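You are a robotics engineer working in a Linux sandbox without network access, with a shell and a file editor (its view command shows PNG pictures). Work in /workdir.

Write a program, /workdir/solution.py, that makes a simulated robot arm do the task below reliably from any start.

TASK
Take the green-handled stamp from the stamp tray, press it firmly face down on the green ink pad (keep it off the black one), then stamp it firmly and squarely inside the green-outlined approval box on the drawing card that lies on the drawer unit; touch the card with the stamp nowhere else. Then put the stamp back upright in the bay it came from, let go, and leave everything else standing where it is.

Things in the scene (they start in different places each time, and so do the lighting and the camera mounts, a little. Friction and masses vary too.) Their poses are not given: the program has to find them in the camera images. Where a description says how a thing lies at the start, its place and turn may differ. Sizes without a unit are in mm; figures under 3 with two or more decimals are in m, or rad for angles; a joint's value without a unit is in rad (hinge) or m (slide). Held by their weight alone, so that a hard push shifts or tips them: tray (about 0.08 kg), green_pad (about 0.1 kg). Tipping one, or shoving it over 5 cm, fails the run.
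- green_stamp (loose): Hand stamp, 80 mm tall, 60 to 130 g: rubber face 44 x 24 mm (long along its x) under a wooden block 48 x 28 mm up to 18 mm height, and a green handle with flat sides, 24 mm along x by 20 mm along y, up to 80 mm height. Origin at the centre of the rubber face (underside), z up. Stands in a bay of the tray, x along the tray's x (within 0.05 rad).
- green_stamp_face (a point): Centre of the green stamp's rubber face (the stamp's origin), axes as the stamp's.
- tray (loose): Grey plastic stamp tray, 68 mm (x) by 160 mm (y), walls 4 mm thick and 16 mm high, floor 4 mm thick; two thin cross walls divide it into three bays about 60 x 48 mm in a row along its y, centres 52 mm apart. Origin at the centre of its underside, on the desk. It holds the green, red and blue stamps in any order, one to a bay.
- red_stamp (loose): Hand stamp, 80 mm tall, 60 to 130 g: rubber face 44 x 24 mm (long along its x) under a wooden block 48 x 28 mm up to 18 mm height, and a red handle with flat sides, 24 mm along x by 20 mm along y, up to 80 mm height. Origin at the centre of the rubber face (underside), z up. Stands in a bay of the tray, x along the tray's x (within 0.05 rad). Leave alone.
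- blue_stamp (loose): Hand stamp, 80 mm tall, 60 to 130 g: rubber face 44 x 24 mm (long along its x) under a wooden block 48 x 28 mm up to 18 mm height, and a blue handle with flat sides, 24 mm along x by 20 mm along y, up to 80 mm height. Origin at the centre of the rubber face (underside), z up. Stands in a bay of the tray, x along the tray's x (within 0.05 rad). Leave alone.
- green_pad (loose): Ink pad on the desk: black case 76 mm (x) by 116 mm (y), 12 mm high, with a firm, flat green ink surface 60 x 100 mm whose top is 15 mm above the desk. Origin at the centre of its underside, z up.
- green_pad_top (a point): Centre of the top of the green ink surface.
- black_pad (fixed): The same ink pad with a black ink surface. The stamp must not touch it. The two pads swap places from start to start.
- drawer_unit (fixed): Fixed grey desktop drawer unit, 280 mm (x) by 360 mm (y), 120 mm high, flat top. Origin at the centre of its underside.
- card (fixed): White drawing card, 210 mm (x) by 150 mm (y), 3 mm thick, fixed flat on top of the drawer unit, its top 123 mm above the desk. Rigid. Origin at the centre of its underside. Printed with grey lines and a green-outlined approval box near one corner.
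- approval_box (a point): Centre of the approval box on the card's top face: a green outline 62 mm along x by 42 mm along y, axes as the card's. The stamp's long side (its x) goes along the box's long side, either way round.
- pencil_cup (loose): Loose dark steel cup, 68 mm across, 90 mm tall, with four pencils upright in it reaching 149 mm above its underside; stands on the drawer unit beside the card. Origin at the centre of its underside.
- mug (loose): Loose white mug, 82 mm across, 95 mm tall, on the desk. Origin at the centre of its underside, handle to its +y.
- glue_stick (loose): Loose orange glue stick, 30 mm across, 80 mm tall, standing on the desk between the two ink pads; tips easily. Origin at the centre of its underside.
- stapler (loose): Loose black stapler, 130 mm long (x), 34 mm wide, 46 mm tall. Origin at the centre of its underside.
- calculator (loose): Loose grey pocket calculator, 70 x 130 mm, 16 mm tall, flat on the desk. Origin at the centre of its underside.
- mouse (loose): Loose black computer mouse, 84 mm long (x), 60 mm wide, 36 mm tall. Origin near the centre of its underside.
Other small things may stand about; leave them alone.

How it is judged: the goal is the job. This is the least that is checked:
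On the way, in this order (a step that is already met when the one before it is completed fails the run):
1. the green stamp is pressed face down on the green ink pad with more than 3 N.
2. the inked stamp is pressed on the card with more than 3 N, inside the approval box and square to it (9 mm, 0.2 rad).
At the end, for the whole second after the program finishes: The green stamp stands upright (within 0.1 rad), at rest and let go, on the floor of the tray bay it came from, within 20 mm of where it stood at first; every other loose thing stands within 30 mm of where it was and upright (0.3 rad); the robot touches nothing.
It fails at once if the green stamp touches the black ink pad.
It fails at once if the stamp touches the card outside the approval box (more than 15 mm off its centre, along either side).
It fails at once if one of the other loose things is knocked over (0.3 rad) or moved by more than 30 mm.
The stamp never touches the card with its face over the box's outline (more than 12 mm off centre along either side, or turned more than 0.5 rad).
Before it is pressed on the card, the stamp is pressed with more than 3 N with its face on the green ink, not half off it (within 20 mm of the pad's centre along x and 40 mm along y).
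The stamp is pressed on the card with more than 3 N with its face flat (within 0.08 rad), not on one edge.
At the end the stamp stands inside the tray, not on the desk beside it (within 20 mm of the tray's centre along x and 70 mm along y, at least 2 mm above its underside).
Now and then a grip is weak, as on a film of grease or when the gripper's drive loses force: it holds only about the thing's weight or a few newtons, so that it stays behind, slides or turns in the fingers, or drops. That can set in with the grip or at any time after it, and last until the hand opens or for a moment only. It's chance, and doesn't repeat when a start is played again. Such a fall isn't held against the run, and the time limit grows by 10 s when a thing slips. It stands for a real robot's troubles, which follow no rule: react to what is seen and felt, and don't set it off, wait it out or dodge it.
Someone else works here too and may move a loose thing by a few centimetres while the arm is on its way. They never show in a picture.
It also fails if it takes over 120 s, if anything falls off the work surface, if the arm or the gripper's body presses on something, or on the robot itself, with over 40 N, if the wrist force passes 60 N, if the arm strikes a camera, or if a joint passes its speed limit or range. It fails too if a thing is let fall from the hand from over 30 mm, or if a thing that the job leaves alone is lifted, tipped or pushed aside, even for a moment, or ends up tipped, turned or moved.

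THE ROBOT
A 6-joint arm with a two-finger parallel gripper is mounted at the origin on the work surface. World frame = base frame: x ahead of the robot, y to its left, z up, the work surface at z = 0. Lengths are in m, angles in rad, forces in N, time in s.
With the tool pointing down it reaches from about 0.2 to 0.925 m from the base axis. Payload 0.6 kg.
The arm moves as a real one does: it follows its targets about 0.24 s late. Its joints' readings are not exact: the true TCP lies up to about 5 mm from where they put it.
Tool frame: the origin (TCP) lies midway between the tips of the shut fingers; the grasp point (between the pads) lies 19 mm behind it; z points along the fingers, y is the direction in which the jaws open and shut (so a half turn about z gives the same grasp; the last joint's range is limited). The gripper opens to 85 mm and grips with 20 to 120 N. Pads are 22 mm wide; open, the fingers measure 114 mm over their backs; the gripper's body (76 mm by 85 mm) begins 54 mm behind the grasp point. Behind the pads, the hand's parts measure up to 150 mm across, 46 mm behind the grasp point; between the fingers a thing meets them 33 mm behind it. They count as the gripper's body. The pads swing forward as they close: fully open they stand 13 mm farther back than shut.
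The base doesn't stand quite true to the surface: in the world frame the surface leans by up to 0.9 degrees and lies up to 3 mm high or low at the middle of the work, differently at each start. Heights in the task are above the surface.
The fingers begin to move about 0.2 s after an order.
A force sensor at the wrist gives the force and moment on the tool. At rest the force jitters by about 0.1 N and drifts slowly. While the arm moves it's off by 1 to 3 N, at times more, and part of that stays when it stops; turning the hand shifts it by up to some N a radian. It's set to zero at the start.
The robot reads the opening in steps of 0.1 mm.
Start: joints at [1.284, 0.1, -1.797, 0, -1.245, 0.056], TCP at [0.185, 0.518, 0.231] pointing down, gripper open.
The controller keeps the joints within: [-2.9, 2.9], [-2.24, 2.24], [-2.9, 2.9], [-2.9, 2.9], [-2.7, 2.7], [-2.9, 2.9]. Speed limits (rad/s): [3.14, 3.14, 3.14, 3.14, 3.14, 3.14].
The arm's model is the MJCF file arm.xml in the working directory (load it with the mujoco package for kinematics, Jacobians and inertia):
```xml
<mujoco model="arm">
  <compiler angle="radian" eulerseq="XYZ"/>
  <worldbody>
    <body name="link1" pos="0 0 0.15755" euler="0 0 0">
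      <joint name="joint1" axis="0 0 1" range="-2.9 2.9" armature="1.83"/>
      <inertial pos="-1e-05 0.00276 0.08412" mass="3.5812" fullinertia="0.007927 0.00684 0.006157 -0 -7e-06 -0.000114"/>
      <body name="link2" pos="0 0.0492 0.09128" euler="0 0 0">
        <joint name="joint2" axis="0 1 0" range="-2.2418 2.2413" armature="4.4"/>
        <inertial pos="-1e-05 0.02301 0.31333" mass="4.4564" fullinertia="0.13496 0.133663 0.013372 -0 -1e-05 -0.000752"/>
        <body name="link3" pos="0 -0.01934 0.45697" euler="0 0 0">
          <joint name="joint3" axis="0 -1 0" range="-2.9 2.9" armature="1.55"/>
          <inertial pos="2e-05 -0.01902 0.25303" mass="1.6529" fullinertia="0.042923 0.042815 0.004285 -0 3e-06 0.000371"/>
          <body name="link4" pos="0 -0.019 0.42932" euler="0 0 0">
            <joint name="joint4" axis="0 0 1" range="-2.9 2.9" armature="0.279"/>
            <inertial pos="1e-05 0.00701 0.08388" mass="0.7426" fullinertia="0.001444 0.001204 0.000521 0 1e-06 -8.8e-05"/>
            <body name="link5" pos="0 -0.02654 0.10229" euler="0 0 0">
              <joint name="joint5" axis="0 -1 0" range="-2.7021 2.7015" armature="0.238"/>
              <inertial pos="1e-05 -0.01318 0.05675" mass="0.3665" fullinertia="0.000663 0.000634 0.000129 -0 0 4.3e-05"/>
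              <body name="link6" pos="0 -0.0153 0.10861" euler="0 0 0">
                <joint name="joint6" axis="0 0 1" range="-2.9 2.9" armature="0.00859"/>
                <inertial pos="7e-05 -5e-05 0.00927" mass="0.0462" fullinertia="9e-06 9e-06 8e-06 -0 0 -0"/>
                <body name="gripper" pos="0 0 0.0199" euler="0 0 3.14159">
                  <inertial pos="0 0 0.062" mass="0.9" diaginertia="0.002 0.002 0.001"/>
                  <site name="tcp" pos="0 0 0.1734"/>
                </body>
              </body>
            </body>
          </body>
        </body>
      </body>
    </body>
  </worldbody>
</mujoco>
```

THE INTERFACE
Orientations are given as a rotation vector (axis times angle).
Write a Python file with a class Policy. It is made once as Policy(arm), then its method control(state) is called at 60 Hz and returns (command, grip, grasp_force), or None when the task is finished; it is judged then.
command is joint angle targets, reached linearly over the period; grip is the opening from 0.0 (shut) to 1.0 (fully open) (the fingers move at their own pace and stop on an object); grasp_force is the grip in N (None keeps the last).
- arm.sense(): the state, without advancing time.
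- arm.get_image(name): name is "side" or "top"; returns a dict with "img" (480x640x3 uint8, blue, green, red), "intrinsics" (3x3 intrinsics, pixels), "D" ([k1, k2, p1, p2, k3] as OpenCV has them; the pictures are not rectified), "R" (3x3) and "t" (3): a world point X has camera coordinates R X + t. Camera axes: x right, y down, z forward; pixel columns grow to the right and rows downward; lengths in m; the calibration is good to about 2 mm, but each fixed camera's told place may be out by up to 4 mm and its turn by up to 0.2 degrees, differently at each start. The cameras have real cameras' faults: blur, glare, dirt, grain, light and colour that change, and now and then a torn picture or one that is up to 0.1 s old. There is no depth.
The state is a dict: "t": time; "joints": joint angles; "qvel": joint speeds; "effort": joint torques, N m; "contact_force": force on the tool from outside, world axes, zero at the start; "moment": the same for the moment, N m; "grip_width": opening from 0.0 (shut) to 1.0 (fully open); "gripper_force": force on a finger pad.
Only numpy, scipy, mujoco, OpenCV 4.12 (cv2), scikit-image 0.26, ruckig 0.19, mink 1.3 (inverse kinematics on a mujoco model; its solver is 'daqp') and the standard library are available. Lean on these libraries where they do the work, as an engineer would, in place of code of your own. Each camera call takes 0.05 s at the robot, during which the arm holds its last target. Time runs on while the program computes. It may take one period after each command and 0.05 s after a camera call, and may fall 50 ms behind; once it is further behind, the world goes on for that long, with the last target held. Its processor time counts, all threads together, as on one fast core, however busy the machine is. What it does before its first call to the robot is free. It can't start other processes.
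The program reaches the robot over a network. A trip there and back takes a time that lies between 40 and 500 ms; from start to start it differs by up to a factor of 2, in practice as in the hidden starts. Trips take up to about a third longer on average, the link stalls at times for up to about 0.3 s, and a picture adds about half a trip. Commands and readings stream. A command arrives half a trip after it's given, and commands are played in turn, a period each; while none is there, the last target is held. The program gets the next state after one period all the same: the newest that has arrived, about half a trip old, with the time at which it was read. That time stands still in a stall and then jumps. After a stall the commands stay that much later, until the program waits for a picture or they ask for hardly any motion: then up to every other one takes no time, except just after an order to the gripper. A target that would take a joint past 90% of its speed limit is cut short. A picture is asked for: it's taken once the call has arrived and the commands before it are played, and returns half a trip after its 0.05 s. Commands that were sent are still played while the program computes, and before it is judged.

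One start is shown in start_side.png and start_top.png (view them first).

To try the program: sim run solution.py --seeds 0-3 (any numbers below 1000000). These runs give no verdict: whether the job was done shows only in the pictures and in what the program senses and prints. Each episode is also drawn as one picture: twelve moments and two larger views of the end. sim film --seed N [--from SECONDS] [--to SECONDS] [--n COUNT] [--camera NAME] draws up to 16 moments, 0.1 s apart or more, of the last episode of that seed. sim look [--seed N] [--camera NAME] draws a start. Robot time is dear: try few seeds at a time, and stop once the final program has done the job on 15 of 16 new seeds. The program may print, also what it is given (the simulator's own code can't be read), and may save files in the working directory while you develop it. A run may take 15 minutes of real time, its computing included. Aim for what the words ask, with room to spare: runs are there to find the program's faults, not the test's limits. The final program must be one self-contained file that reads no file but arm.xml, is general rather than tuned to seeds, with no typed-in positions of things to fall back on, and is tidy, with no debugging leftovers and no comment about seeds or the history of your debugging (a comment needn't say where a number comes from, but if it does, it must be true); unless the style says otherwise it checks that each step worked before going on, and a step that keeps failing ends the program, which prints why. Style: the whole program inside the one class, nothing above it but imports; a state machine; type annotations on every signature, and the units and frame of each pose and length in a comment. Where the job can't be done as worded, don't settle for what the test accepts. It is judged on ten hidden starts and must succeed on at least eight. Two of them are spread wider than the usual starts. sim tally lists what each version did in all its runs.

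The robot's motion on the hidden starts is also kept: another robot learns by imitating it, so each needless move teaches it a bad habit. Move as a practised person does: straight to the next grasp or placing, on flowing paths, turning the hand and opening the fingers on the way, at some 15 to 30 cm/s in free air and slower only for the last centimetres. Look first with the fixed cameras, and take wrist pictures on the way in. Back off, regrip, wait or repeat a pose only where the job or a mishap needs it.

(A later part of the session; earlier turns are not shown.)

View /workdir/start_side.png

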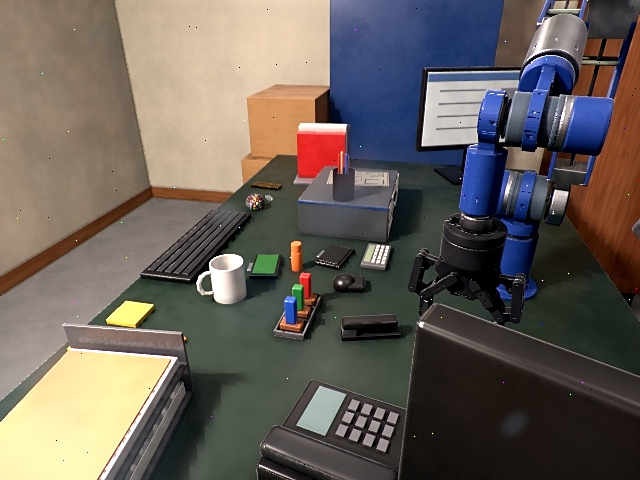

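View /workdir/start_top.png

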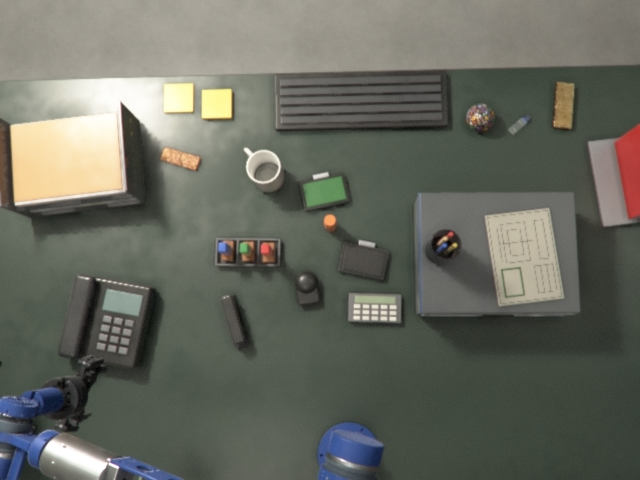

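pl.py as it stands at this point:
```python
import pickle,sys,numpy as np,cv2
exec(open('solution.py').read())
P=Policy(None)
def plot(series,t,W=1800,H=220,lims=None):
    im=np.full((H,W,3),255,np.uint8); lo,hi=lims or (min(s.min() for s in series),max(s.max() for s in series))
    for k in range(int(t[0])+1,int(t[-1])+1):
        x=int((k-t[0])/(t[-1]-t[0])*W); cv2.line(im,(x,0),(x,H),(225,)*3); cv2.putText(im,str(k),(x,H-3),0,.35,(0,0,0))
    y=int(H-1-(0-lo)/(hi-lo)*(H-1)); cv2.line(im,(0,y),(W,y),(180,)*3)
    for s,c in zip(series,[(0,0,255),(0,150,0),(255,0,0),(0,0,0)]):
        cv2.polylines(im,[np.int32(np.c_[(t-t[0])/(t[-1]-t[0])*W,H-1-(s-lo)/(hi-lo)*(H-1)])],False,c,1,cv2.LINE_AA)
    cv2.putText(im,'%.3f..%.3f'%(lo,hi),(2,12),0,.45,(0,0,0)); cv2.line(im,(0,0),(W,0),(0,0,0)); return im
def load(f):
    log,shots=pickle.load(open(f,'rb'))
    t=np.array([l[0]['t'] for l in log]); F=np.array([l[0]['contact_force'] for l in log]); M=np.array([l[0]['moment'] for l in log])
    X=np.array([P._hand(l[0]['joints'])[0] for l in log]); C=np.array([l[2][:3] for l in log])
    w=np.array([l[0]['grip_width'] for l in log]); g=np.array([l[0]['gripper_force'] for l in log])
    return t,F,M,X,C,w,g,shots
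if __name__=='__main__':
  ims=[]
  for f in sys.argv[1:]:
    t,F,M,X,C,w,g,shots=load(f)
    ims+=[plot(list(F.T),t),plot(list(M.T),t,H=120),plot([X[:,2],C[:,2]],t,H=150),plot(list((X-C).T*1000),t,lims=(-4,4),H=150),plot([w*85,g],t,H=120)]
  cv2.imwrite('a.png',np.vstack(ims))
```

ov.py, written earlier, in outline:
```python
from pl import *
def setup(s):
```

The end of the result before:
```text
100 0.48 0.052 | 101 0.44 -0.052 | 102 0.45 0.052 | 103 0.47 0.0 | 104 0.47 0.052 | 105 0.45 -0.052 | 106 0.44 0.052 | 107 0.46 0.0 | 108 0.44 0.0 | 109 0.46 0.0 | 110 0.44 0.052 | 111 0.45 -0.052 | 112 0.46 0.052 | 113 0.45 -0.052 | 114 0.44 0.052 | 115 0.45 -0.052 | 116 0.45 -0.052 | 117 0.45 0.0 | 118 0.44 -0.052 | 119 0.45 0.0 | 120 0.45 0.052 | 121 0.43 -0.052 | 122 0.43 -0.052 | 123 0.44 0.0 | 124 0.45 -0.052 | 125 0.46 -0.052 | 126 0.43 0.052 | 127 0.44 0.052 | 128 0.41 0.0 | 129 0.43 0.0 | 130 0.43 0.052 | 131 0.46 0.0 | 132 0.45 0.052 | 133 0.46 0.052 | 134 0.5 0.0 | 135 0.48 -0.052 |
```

```bash
cd /workdir; sim run dev.py --seeds 2-7 | grep -v 'drawn'
```

```text
seed 2: ran (29.49 s, 0.73 s of it while the program computed)
  peaks (forces smoothed over 0.04 s; joint_speed as a share of its limit): {'wrist_N': 15.42, 'joint_speed': 0.24}; upsets: ['green_pad was moved 19 mm at 7.4 s']
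  printed:
      t1.1 upd _measure green side [-0.2   0.02] True [0.89 0.78]
      t1.1 upd _measure red side [ 0.21 -0.79] True [0.84 0.78]
      t1.1 upd _measure blue side [ 0.13 -0.05] True [0.87 0.83]
      t1.1 upd _measure pad side [-1.32  0.36] True [0.94 0.72]
      t3.6 track ['green', 'red', 'blue'] side [-0.1 -0.1] [0.8  0.82]
      t8.2 upd _measure_held  side [2.01 0.71] True [0.92 0.88]
      t8.2 track ['pad'] side [-3.7 -3.1] [0.91 0.66]
    pad: moved by 22 mm, -0.01 rad
      t12.2 felt pad in 2.7 s [ 0.9  0.  -3.6] sd [2.7 3.6 2.2]
      t16.0 upd _measure_held  side [ 1.79 -0.18] True [0.62 0.9 ]
      t19.7 felt box in 3.1 s [ 0.1 -0.3 -3.1] sd [2.  2.5 3.1]
      t23.8 upd _measure_held  side [-1.65  0.15] True [0.9  0.84]
      t23.8 track ['red', 'blue'] side [-0.1  0.1] [0.91 0.85]
      t26.3 felt tray in 1.2 s [15.1 50.3  0.8] sd [1.5 1.4 0.5]
      t28.0 track ['green'] side [-0.2  0.3] [0.91 0.82]
    Done: inked, stamped and put back.
    data/run_1799214551886083032.pkl
seed 3: ran (27.13 s, 0.68 s of it while the program computed)
  peaks (forces smoothed over 0.04 s; joint_speed as a share of its limit): {'wrist_N': 19.59, 'joint_speed': 0.29}; upsets: ['green_pad was moved 25 mm at 4.0 s']
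  printed:
      t1.1 upd _measure green side [ 0.44 -0.66] True [0.78 0.81]
      t1.1 upd _measure red side [-0.3   0.16] True [0.88 0.82]
      t1.1 upd _measure blue side [0.21 0.21] True [0.91 0.86]
      t1.1 upd _measure pad side [-0.16 -0.53] True [0.93 0.88]
      t4.4 track ['green', 'red', 'blue'] side [-0.1 -0.1] [0.88 0.83]
      t8.5 upd _measure_held  side [-0.47  1.25] True [0.91 0.83]
      t8.5 track ['pad'] side [2.9 4.6] [0.93 0.82]
    pad: moved by 29 mm, 0.01 rad
      t11.7 felt pad in 1.9 s [ 0.5 -0.  -1.7] sd [2.6 3.3 1.4]
      t15.0 upd _measure_held  side [0.77 0.87] True [0.88 0.88]
      t17.7 felt box in 2.0 s [ 0.1 -0.2 -0.1] sd [2.  2.  2.1]
      t21.3 upd _measure_held  side [-0.98  0.76] True [0.9  0.77]
      t21.3 track ['red', 'blue'] side [-0.   0.6] [0.88 0.81]
      t23.9 felt tray in 1.4 s [  3.2 -51.8   0.2] sd [1.6 1.4 0.5]
      t25.7 track ['green'] side [-0.1  0.8] [0.8  0.82]
    Done: inked, stamped and put back.
    data/run_1799214551965807979.pkl
seed 4: ran (26.83 s, 0.6 s of it while the program computed)
  peaks (forces smoothed over 0.04 s; joint_speed as a share of its limit): {'wrist_N': 14.91, 'joint_speed': 0.24}
  printed:
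      t0.9 upd _measure green side [ 2.44 -1.98] True [0.79 0.73]
      t0.9 upd _measure red side [ 0.02 -0.81] True [0.8  0.77]
      t0.9 upd _measure blue side [-0.13  0.14] True [0.79 0.7 ]
      t4.3 track ['green', 'red', 'blue'] side [-0.  0.] [0.82 0.7 ]
      t8.0 track ['pad'] top [0. 0.] [0.98 0.83]
      t11.5 felt pad in 1.9 s [ 0.1 -0.   0.1] sd [2.9 2.1 2.5]
      t14.7 upd _measure_held  side [ 0.37 -0.52] True [0.56 0.86]
      t16.9 felt box in 1.6 s [ 0.1 -0.1  0.2] sd [2.2 2.5 1.3]
      t21.1 upd _measure_held  side [-2.22  1.27] True [0.78 0.68]
      t21.1 track ['red', 'blue'] side [0.5 0.4] [0.88 0.79]
      t23.8 felt tray in 1.3 s [ 0.2  0.1 -0. ] sd [1.7 1.5 0.5]
      t25.4 track ['green'] side [0.3 0.3] [0.8  0.72]
    Done: inked, stamped and put back.
    data/run_1799214551883449340.pkl
seed 5: ran (31.92 s, 0.6 s of it while the program computed)
  peaks (forces smoothed over 0.04 s; joint_speed as a share of its limit): {'wrist_N': 19.06, 'joint_speed': 0.26}
  printed:
      t1.0 upd _measure green side [0.41 2.33] True [0.88 0.78]
      t1.0 upd _measure red side [ 0.39 -0.85] True [0.94 0.9 ]
      t1.0 upd _measure blue side [ 0.18 -0.03] True [0.94 0.91]
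      t4.0 track ['green', 'red', 'blue'] side [ 0.1 -0.3] [0.88 0.83]
      t7.3 track ['pad'] top [0.1 0.4] [0.97 0.86]
      t11.0 felt pad in 2.2 s [ 0.7  0.1 -2.2] sd [2.9 1.7 1.8]
      t15.2 upd _measure_held  side [-0.31 -0.15] True [0.53 0.88]
      t18.3 felt box in 2.4 s [ 0.1 -0.1 -1.6] sd [2.2 2.4 2.7]
      t22.8 upd _measure_held  side [-3.3 -0.5] True [0.73 0.75]
      t22.8 track ['red', 'blue'] side [0.3 0.2] [0.94 0.9 ]
      t24.6 felt tray in 0.5 s [ 8.9 51.6  8. ] sd [1.7 1.4 0.4]
    put_back: the stamp has come down on a wall of the tray
      t26.3 upd _measure_held  side [0.01 0.08] True [0.77 0.78]
      t26.3 track ['red', 'blue'] side [-0.7  0.8] [0.94 0.9 ]
      t28.8 felt tray in 1.2 s [ 8.1 51.4  0.7] sd [1.6 1.4 0.4]
      t30.5 track ['green'] side [-0.8  0.2] [0.86 0.79]
    Done: inked, stamped and put back.
    data/run_1799214551971270523.pkl
seed 6: ran (30.72 s, 0.78 s of it while the program computed)
  peaks (forces smoothed over 0.04 s; joint_speed as a share of its limit): {'wrist_N': 16.45, 'joint_speed': 0.21}
  printed:
      t4.6 track ['green', 'red', 'blue'] side [-1.9  0. ] [0.56 0.76]
      t5.3 track ['green', 'red', 'blue'] top [-0.  0.] [0.89 0.86]
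      t9.2 track ['pad'] top [-0. -0.] [0.94 0.79]
      t14.0 felt pad in 3.2 s [ 0.4 -0.1 -2.4] sd [3.7 1.9 2.8]
      t17.6 upd _measure_held  side [ 1.08 -0.09] True [0.6  0.73]
      t20.1 felt box in 1.8 s [ 0.1 -0.1  3.1] sd [3.2 2.3 2.6]
      t23.9 track ['red', 'blue'] side [-0.5 -1. ] [0.61 0.62]
      t26.7 felt tray in 1.5 s [ 4.8 51.9  0.1] sd [3.5 1.4 0.4]
      t28.6 track ['green'] side [ 3.  -3.6] [0.6  0.44]
    green: moved by 5 mm, -0.11 rad
      t29.2 upd _measure green top [ 0.56 -2.36] True [0.75 0.82]
    Done: inked, stamped and put back.
    data/run_1799214578071038901.pkl
seed 7: ran (28.63 s, 0.56 s of it while the program computed)
  peaks (forces smoothed over 0.04 s; joint_speed as a share of its limit): {'wrist_N': 20.81, 'joint_speed': 0.23}
  printed:
      t1.0 upd _measure green side [1.99 1.46] True [0.85 0.68]
      t1.0 upd _measure red side [ 0.08 -0.01] True [0.85 0.73]
      t1.0 upd _measure blue side [0.13 0.55] True [0.9  0.76]
      t1.0 upd _measure pad side [-0.44 -0.65] True [0.96 0.9 ]
      t4.1 track ['green', 'red', 'blue'] side [-0.1 -0.2] [0.92 0.78]
      t8.2 upd _measure_held  side [-1.09  1.86] True [0.87 0.69]
      t8.2 track ['pad'] side [0.1 0.5] [0.97 0.89]
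      t10.8 felt pad in 1.7 s [-0.  -0.  -0.8] sd [1.5 1.5 1.6]
      t14.7 upd _measure_held  side [ 0.81 -0.04] True [0.57 0.85]
      t18.5 felt box in 3.2 s [-0.1 -0.  -4.2] sd [2.  2.2 3.6]
      t22.7 upd _measure_held  side [-1.18  0.87] True [0.87 0.66]
      t22.7 track ['red', 'blue'] side [-0.   0.4] [0.92 0.77]
      t25.5 felt tray in 1.5 s [ -9.9 -51.   -0.4] sd [1.6 1.4 0.5]
      t27.2 track ['green'] side [-0.4  0.3] [0.94 0.74]
    Done: inked, stamped and put back.
    data/run_1799214579544780695.pkl
6 run
```

```bash
cd /workdir; python ov.py data/run_1799214551886083032.pkl data/run_1799214551883449340.pkl data/run_1799214551971270523.pkl data/run_1799214578071038901.pkl data/run_1799214579544780695.pkl; cp a.png b.png;  python pl.py data/run_1799214551971270523.pkl data/run_1799214551886083032.pkl
```

View /workdir/a.png

View /workdir/b.png

```text
held err mm [-0.8  1.2  0.2] v 0.012
held err mm [ 1.3  0.1 -0.2] v 0.016
held err mm [-0.  -1.1  0.2] v 0.009
held err mm [-1.   1.2  0.3] v 0.023
held err mm [-0.9 -1.   0.6] v 0.02
held err mm [ 1.4  0.4 -0.1] v 0.018
held err mm [-0.9 -0.8  0.6] v 0.02
held err mm [-0.  -0.4 -1.4] v 0.009
held err mm [ 1.4 -0.3 -0.1] v 0.019
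held err mm [-0.9 -1.1  0.4] v 0.02
held err mm [ 0.7  0.4 -0.1] v 0.011
held err mm [-1.4  2.2 -0. ] v 0.037
held err mm [-0.9 -0.9  0.5] v 0.019
```

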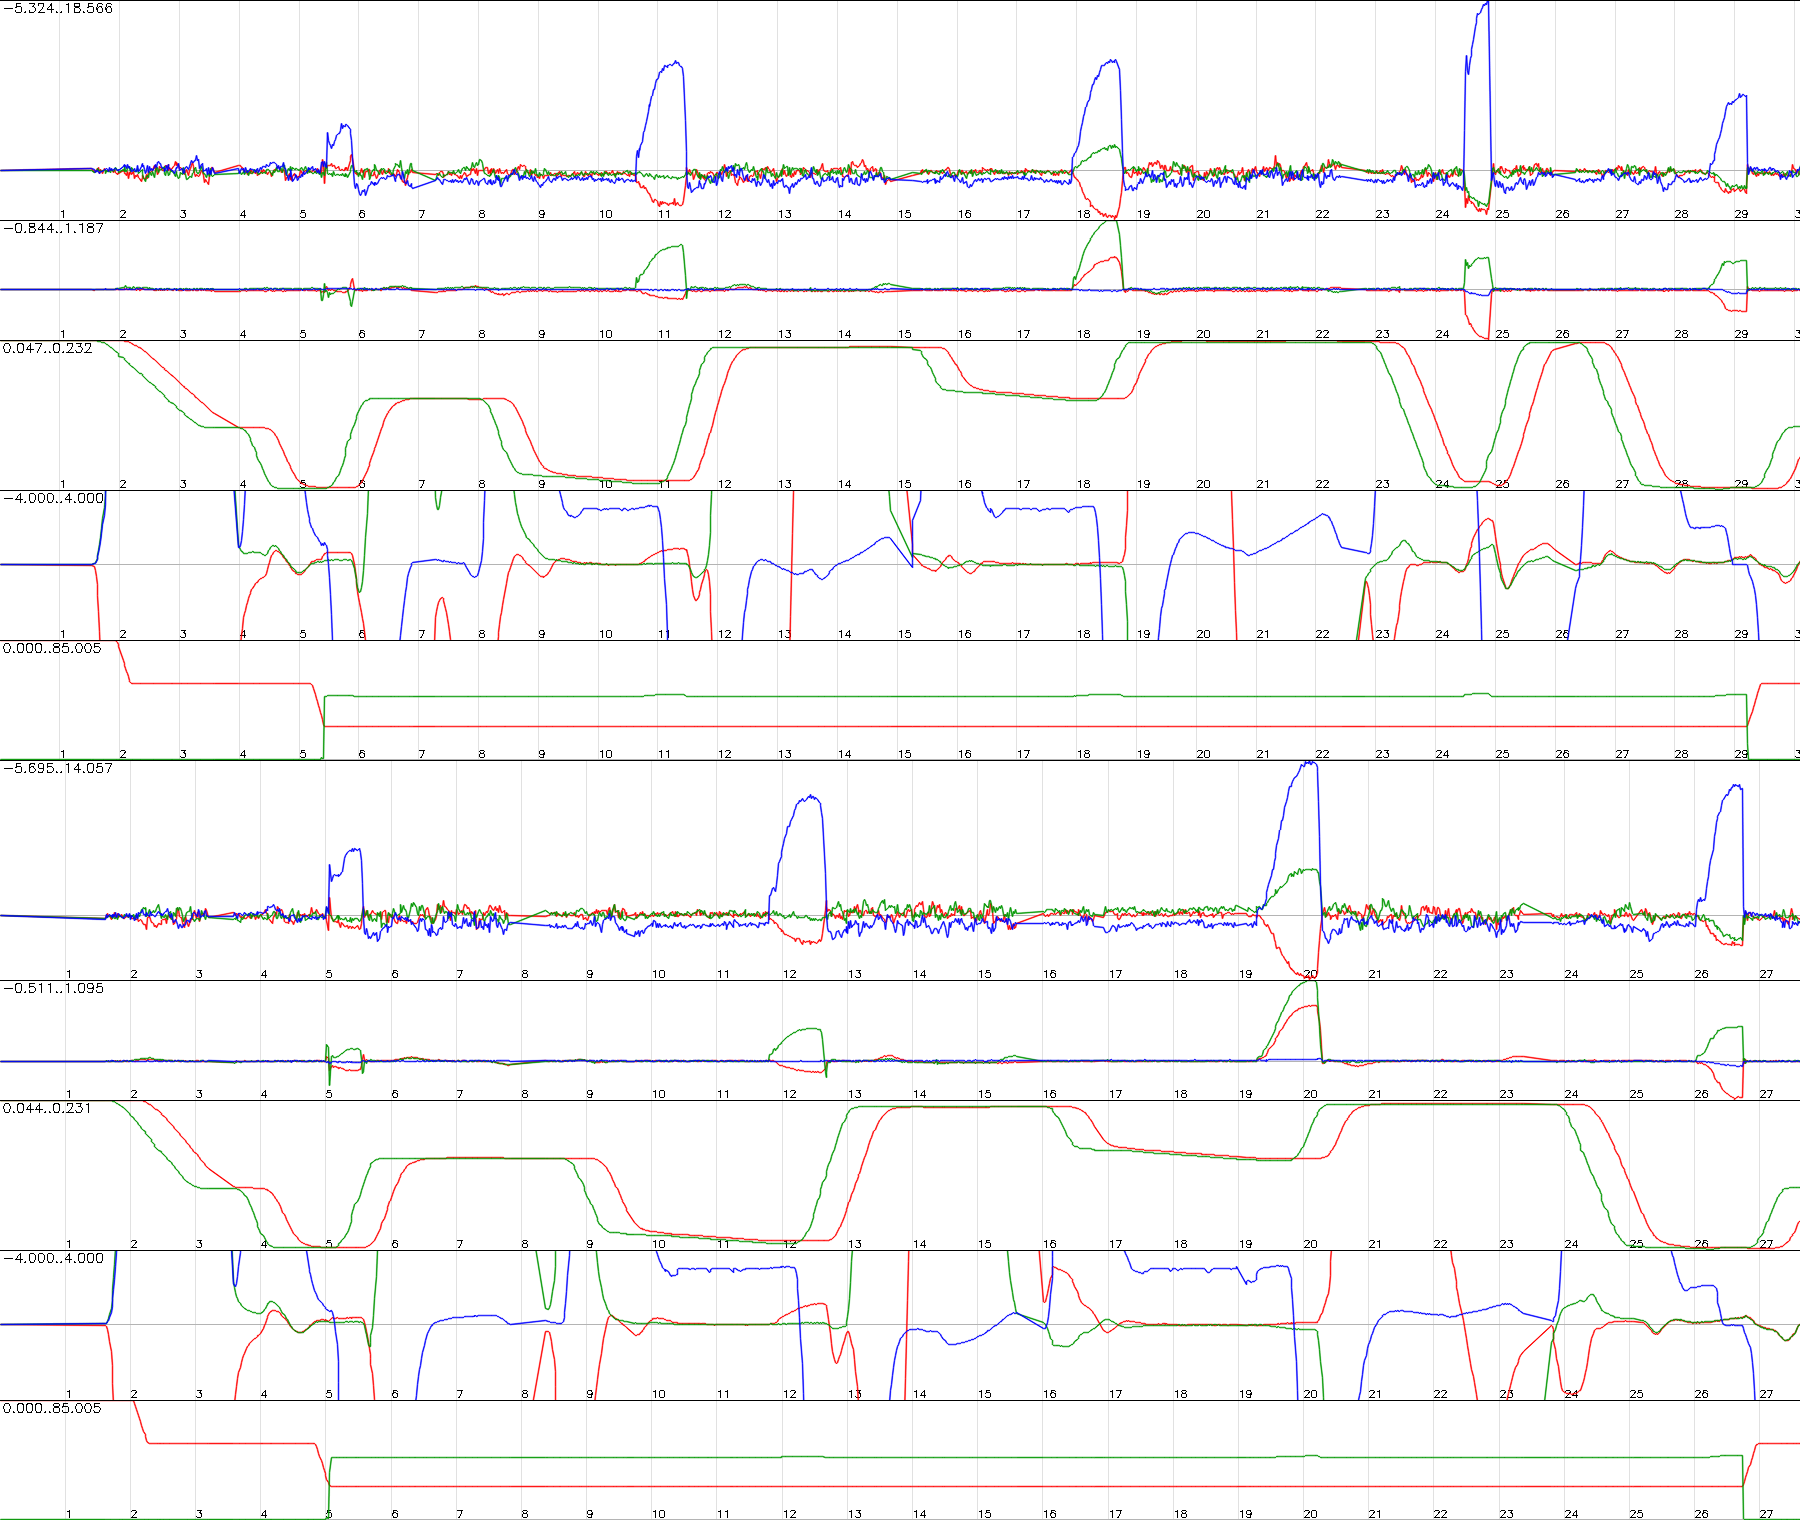

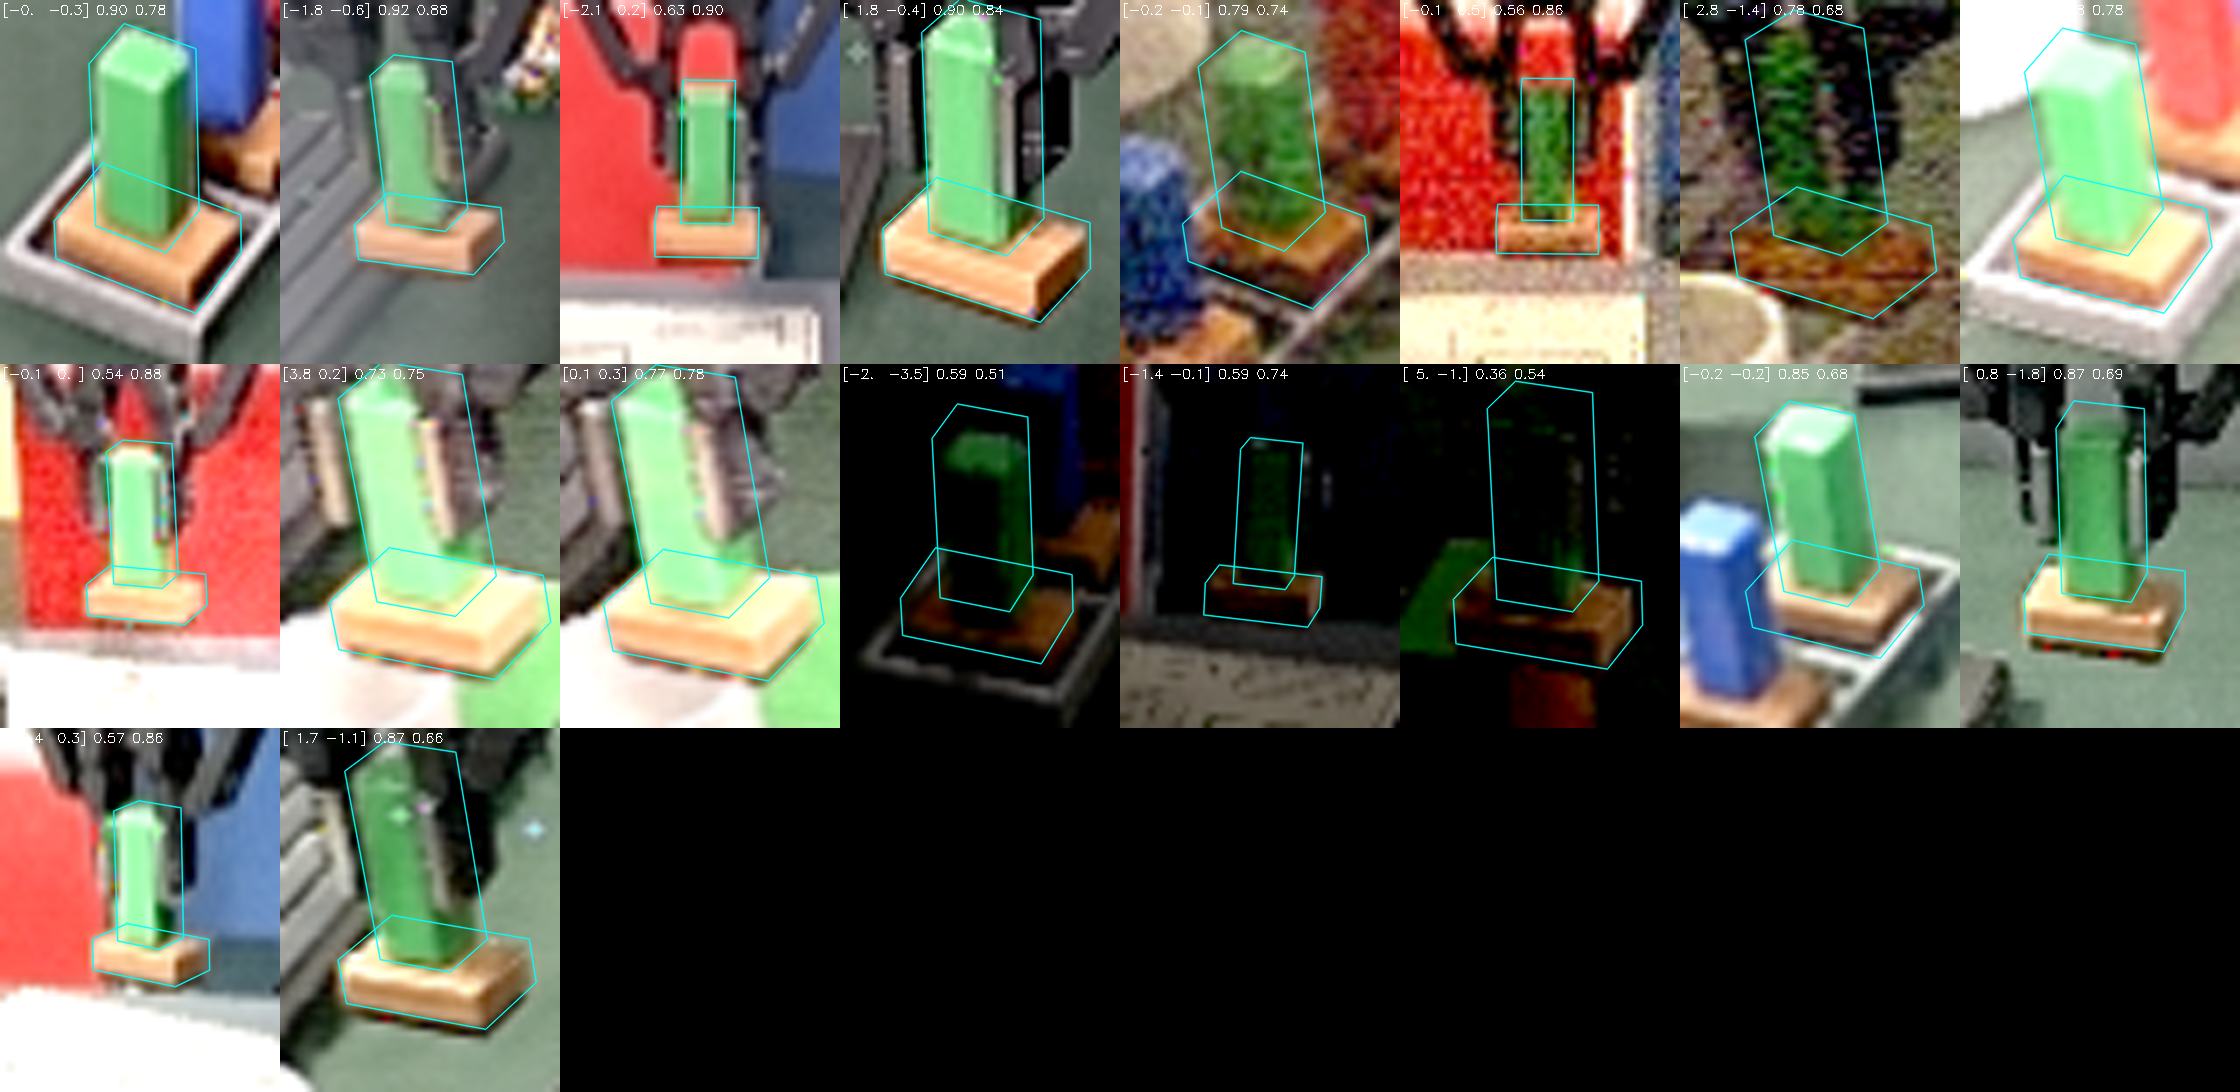

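```bash
cd /workdir; cat solution.py > exp.py; cat >> exp.py <<'E'
_B=Policy
class Policy(_B):
    def res(s,tag):
        yield from s._wait(.7)
        v=s._look('side'); j=s.state['joints']
        face,axes=s._held(s.mean,j),s._hand(j)[1]
        st,fi=(s._blocks(m,face,axes) for m in (s.MODELS['green'],s.FINGERS)); g=s._bias(v,face)
        m=s._match(v,st,fi+s._beside(['green']),g,8); m=s._match(v,st,fi+s._beside(['green']),m.shift,0)
        d=(v.R@face+v.t)[2]/431*1000
        print(tag,'mm right,down',np.round((m.shift-g)*d,1),np.round(m[1:],2),np.round(j,3))
    def _ink(s):
        p=s.pose.copy()
        yield from s.res('gripped')
        for d in ([0,0,.02],[0,0,.1],[0,0,.2],[0,0,.18],[-.05,0,.18],[0,0,.18],[.05,0,.18],[0,0,.18],[0,-.06,.18],[0,0,.18],[0,0,.1],[0,0,.02]):
            yield from s._follow(s._leg(p+[*d,0,0]-s.pose))
            yield from s.res(str(d))
        return 'done'
E
sim run exp.py --seeds 5 | grep -v drawn;  sim run exp.py --seeds 2 | grep -v drawn
```

```text
seed 5: ran (28.37 s, 0.5 s of it while the program computed)
  peaks (forces smoothed over 0.04 s; joint_speed as a share of its limit): {'wrist_N': 5.74, 'joint_speed': 0.17}
  printed:
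    gripped mm right,down [ 4.8 -0.7] [0.9  0.83] [ 0.622  0.608 -1.502 -0.    -1.03  -0.794]
    [0, 0, 0.02] mm right,down [ 4.8 -0.4] [0.9  0.86] [ 0.622  0.587 -1.494 -0.    -1.061 -0.794]
    [0, 0, 0.1] mm right,down [ 4.6 -0.6] [0.91 0.89] [ 0.622  0.512 -1.44   0.    -1.19  -0.794]
    [0, 0, 0.2] mm right,down [5.3 0.1] [0.75 0.7 ] [ 0.622  0.447 -1.335  0.    -1.36  -0.794]
    [0, 0, 0.18] mm right,down [ 5.2 -0.7] [0.74 0.75] [ 0.622  0.457 -1.36  -0.    -1.325 -0.794]
    [-0.05, 0, 0.18] mm right,down [ 5.4 -0.6] [0.8  0.77] [ 0.665  0.368 -1.48  -0.    -1.294 -0.751]
    [0, 0, 0.18] mm right,down [ 5.2 -0.6] [0.74 0.75] [ 0.622  0.456 -1.36  -0.    -1.325 -0.794]
    [0.05, 0, 0.18] mm right,down [4.5 0.1] [0.88 0.79] [ 0.584  0.551 -1.226 -0.    -1.365 -0.833]
    [0, 0, 0.18] mm right,down [ 5.1 -0.6] [0.73 0.75] [ 0.622  0.457 -1.36  -0.    -1.325 -0.794]
    [0, -0.06, 0.18] mm right,down [ 4.5 -0.5] [0.88 0.82] [ 0.551  0.39  -1.451 -0.    -1.301 -0.866]
    [0, 0, 0.18] mm right,down [ 5.3 -0.7] [0.71 0.74] [ 0.622  0.457 -1.36   0.    -1.325 -0.794]
    [0, 0, 0.1] mm right,down [ 4.5 -0.8] [0.91 0.88] [ 0.622  0.511 -1.44  -0.    -1.19  -0.794]
    [0, 0, 0.02] mm right,down [ 4.6 -0.6] [0.9  0.86] [ 0.622  0.587 -1.493 -0.    -1.061 -0.794]
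    Done: inked, stamped and put back.
1 run
seed 2: ran (28.72 s, 0.5 s of it while the program computed)
  peaks (forces smoothed over 0.04 s; joint_speed as a share of its limit): {'wrist_N': 5.97, 'joint_speed': 0.16}
  printed:
    gripped mm right,down [-1.5 -0.9] [0.88 0.75] [ 0.747  0.355 -1.885 -0.    -0.901 -0.539]
    [0, 0, 0.02] mm right,down [-1.1 -2. ] [0.9  0.85] [ 0.747  0.328 -1.876 -0.    -0.938 -0.539]
    [0, 0, 0.1] mm right,down [-0.8 -2. ] [0.89 0.87] [ 0.747  0.232 -1.822  0.    -1.088 -0.539]
    [0, 0, 0.2] mm right,down [-0.1 -2.2] [0.9  0.82] [ 0.747  0.147 -1.718  0.    -1.277 -0.539]
    [0, 0, 0.18] mm right,down [-0.4 -2.2] [0.9  0.85] [ 0.747  0.161 -1.742  0.    -1.239 -0.539]
    [-0.05, 0, 0.18] mm right,down [-0.2 -2.4] [0.89 0.83] [ 0.81   0.081 -1.83   0.    -1.231 -0.476]
    [0, 0, 0.18] mm right,down [-0.3 -2.2] [0.9  0.85] [ 0.748  0.16  -1.742  0.    -1.239 -0.539]
    [0.05, 0, 0.18] mm right,down [-0.4 -2.2] [0.87 0.79] [ 0.692  0.242 -1.645  0.    -1.254 -0.595]
    [0, 0, 0.18] mm right,down [-0.3 -2.1] [0.89 0.84] [ 0.747  0.161 -1.742  0.    -1.239 -0.539]
    [0, -0.06, 0.18] mm right,down [-0.7 -2.2] [0.9  0.85] [ 0.666  0.084 -1.827 -0.    -1.231 -0.621]
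    [0, 0, 0.18] mm right,down [-0.3 -2.2] [0.89 0.85] [ 0.747  0.16  -1.742 -0.    -1.239 -0.539]
    [0, 0, 0.1] mm right,down [-1.1 -2.1] [0.89 0.87] [ 0.747  0.231 -1.822  0.    -1.088 -0.539]
    [0, 0, 0.02] mm right,down [-1.2 -2.3] [0.9  0.86] [ 0.747  0.328 -1.876 -0.    -0.938 -0.539]
    Done: inked, stamped and put back.
1 run
```

```bash
cd /workdir; cat > t4.py <<'E'
from ov import *
import glob
ims=[]
for f in sys.argv[1:]:
    t,F,M,X,C,w,g,shots=load(f)
    i=np.argmax(g>20); j=len(g)-1-np.argmax(g[::-1]>20)
    print('pick',np.round(X[i+15]*1000,1),'place',np.round(X[j-3]*1000,1))
    for k in (3,-1):
        s=shots[k]; m=s[3]; A=P._turn(s[4]['tray'])[:2,:2]
        print(' rel',{n:np.round((m[P.at[n]]-m[P.at['tray']])@A*1000,1).tolist() for n in P.STAMPS},round(s[4]['tray'],3),'held',np.round(m[P.at['held']]*1000,1))
    sd=[s for s in shots if s[0]=='side']
    for s,e in ((shots[0],shots[3]),(shots[1],shots[3]),(sd[-1],sd[-1])):
        v=setup(s[:3]+e[3:]); tr=P._thing('tray'); b=P._bias(v,tr[0].centre)
        ims.append(tile(v,tr[1:3]+[P._thing(n)[0] for n in P.STAMPS],b,'',Z=6,W=100,H=100))
cv2.imwrite('a.png',np.vstack([np.hstack(ims[i:i+3]) for i in range(0,len(ims),3)]))
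E
python t4.py data/run_1799214551971270523.pkl data/run_1799214551886083032.pkl
```

View /workdir/a.png

```text
pick [601.6 392.8  48.9] place [610.9 392.3  48.8]
 rel {'green': [-4.5, 52.0], 'red': [-4.4, -4.3], 'blue': [-1.9, -52.3]} -0.155 held [  0.   0. -42.]
 rel {'green': [0.1, 52.1], 'red': [-4.4, -4.2], 'blue': [-1.8, -52.1]} -0.155 held [  0.   0. -42.]
pick [443.7 368.7  45.8] place [444.1 369.1  45.8]
 rel {'green': [-1.8, 52.5], 'red': [-0.8, -52.6], 'blue': [0.1, 0.3]} -0.284 held [  0.   0. -42.]
 rel {'green': [0.4, 52.5], 'red': [-0.8, -52.3], 'blue': [0.1, 0.4]} -0.284 held [  0.   0. -42.]
```

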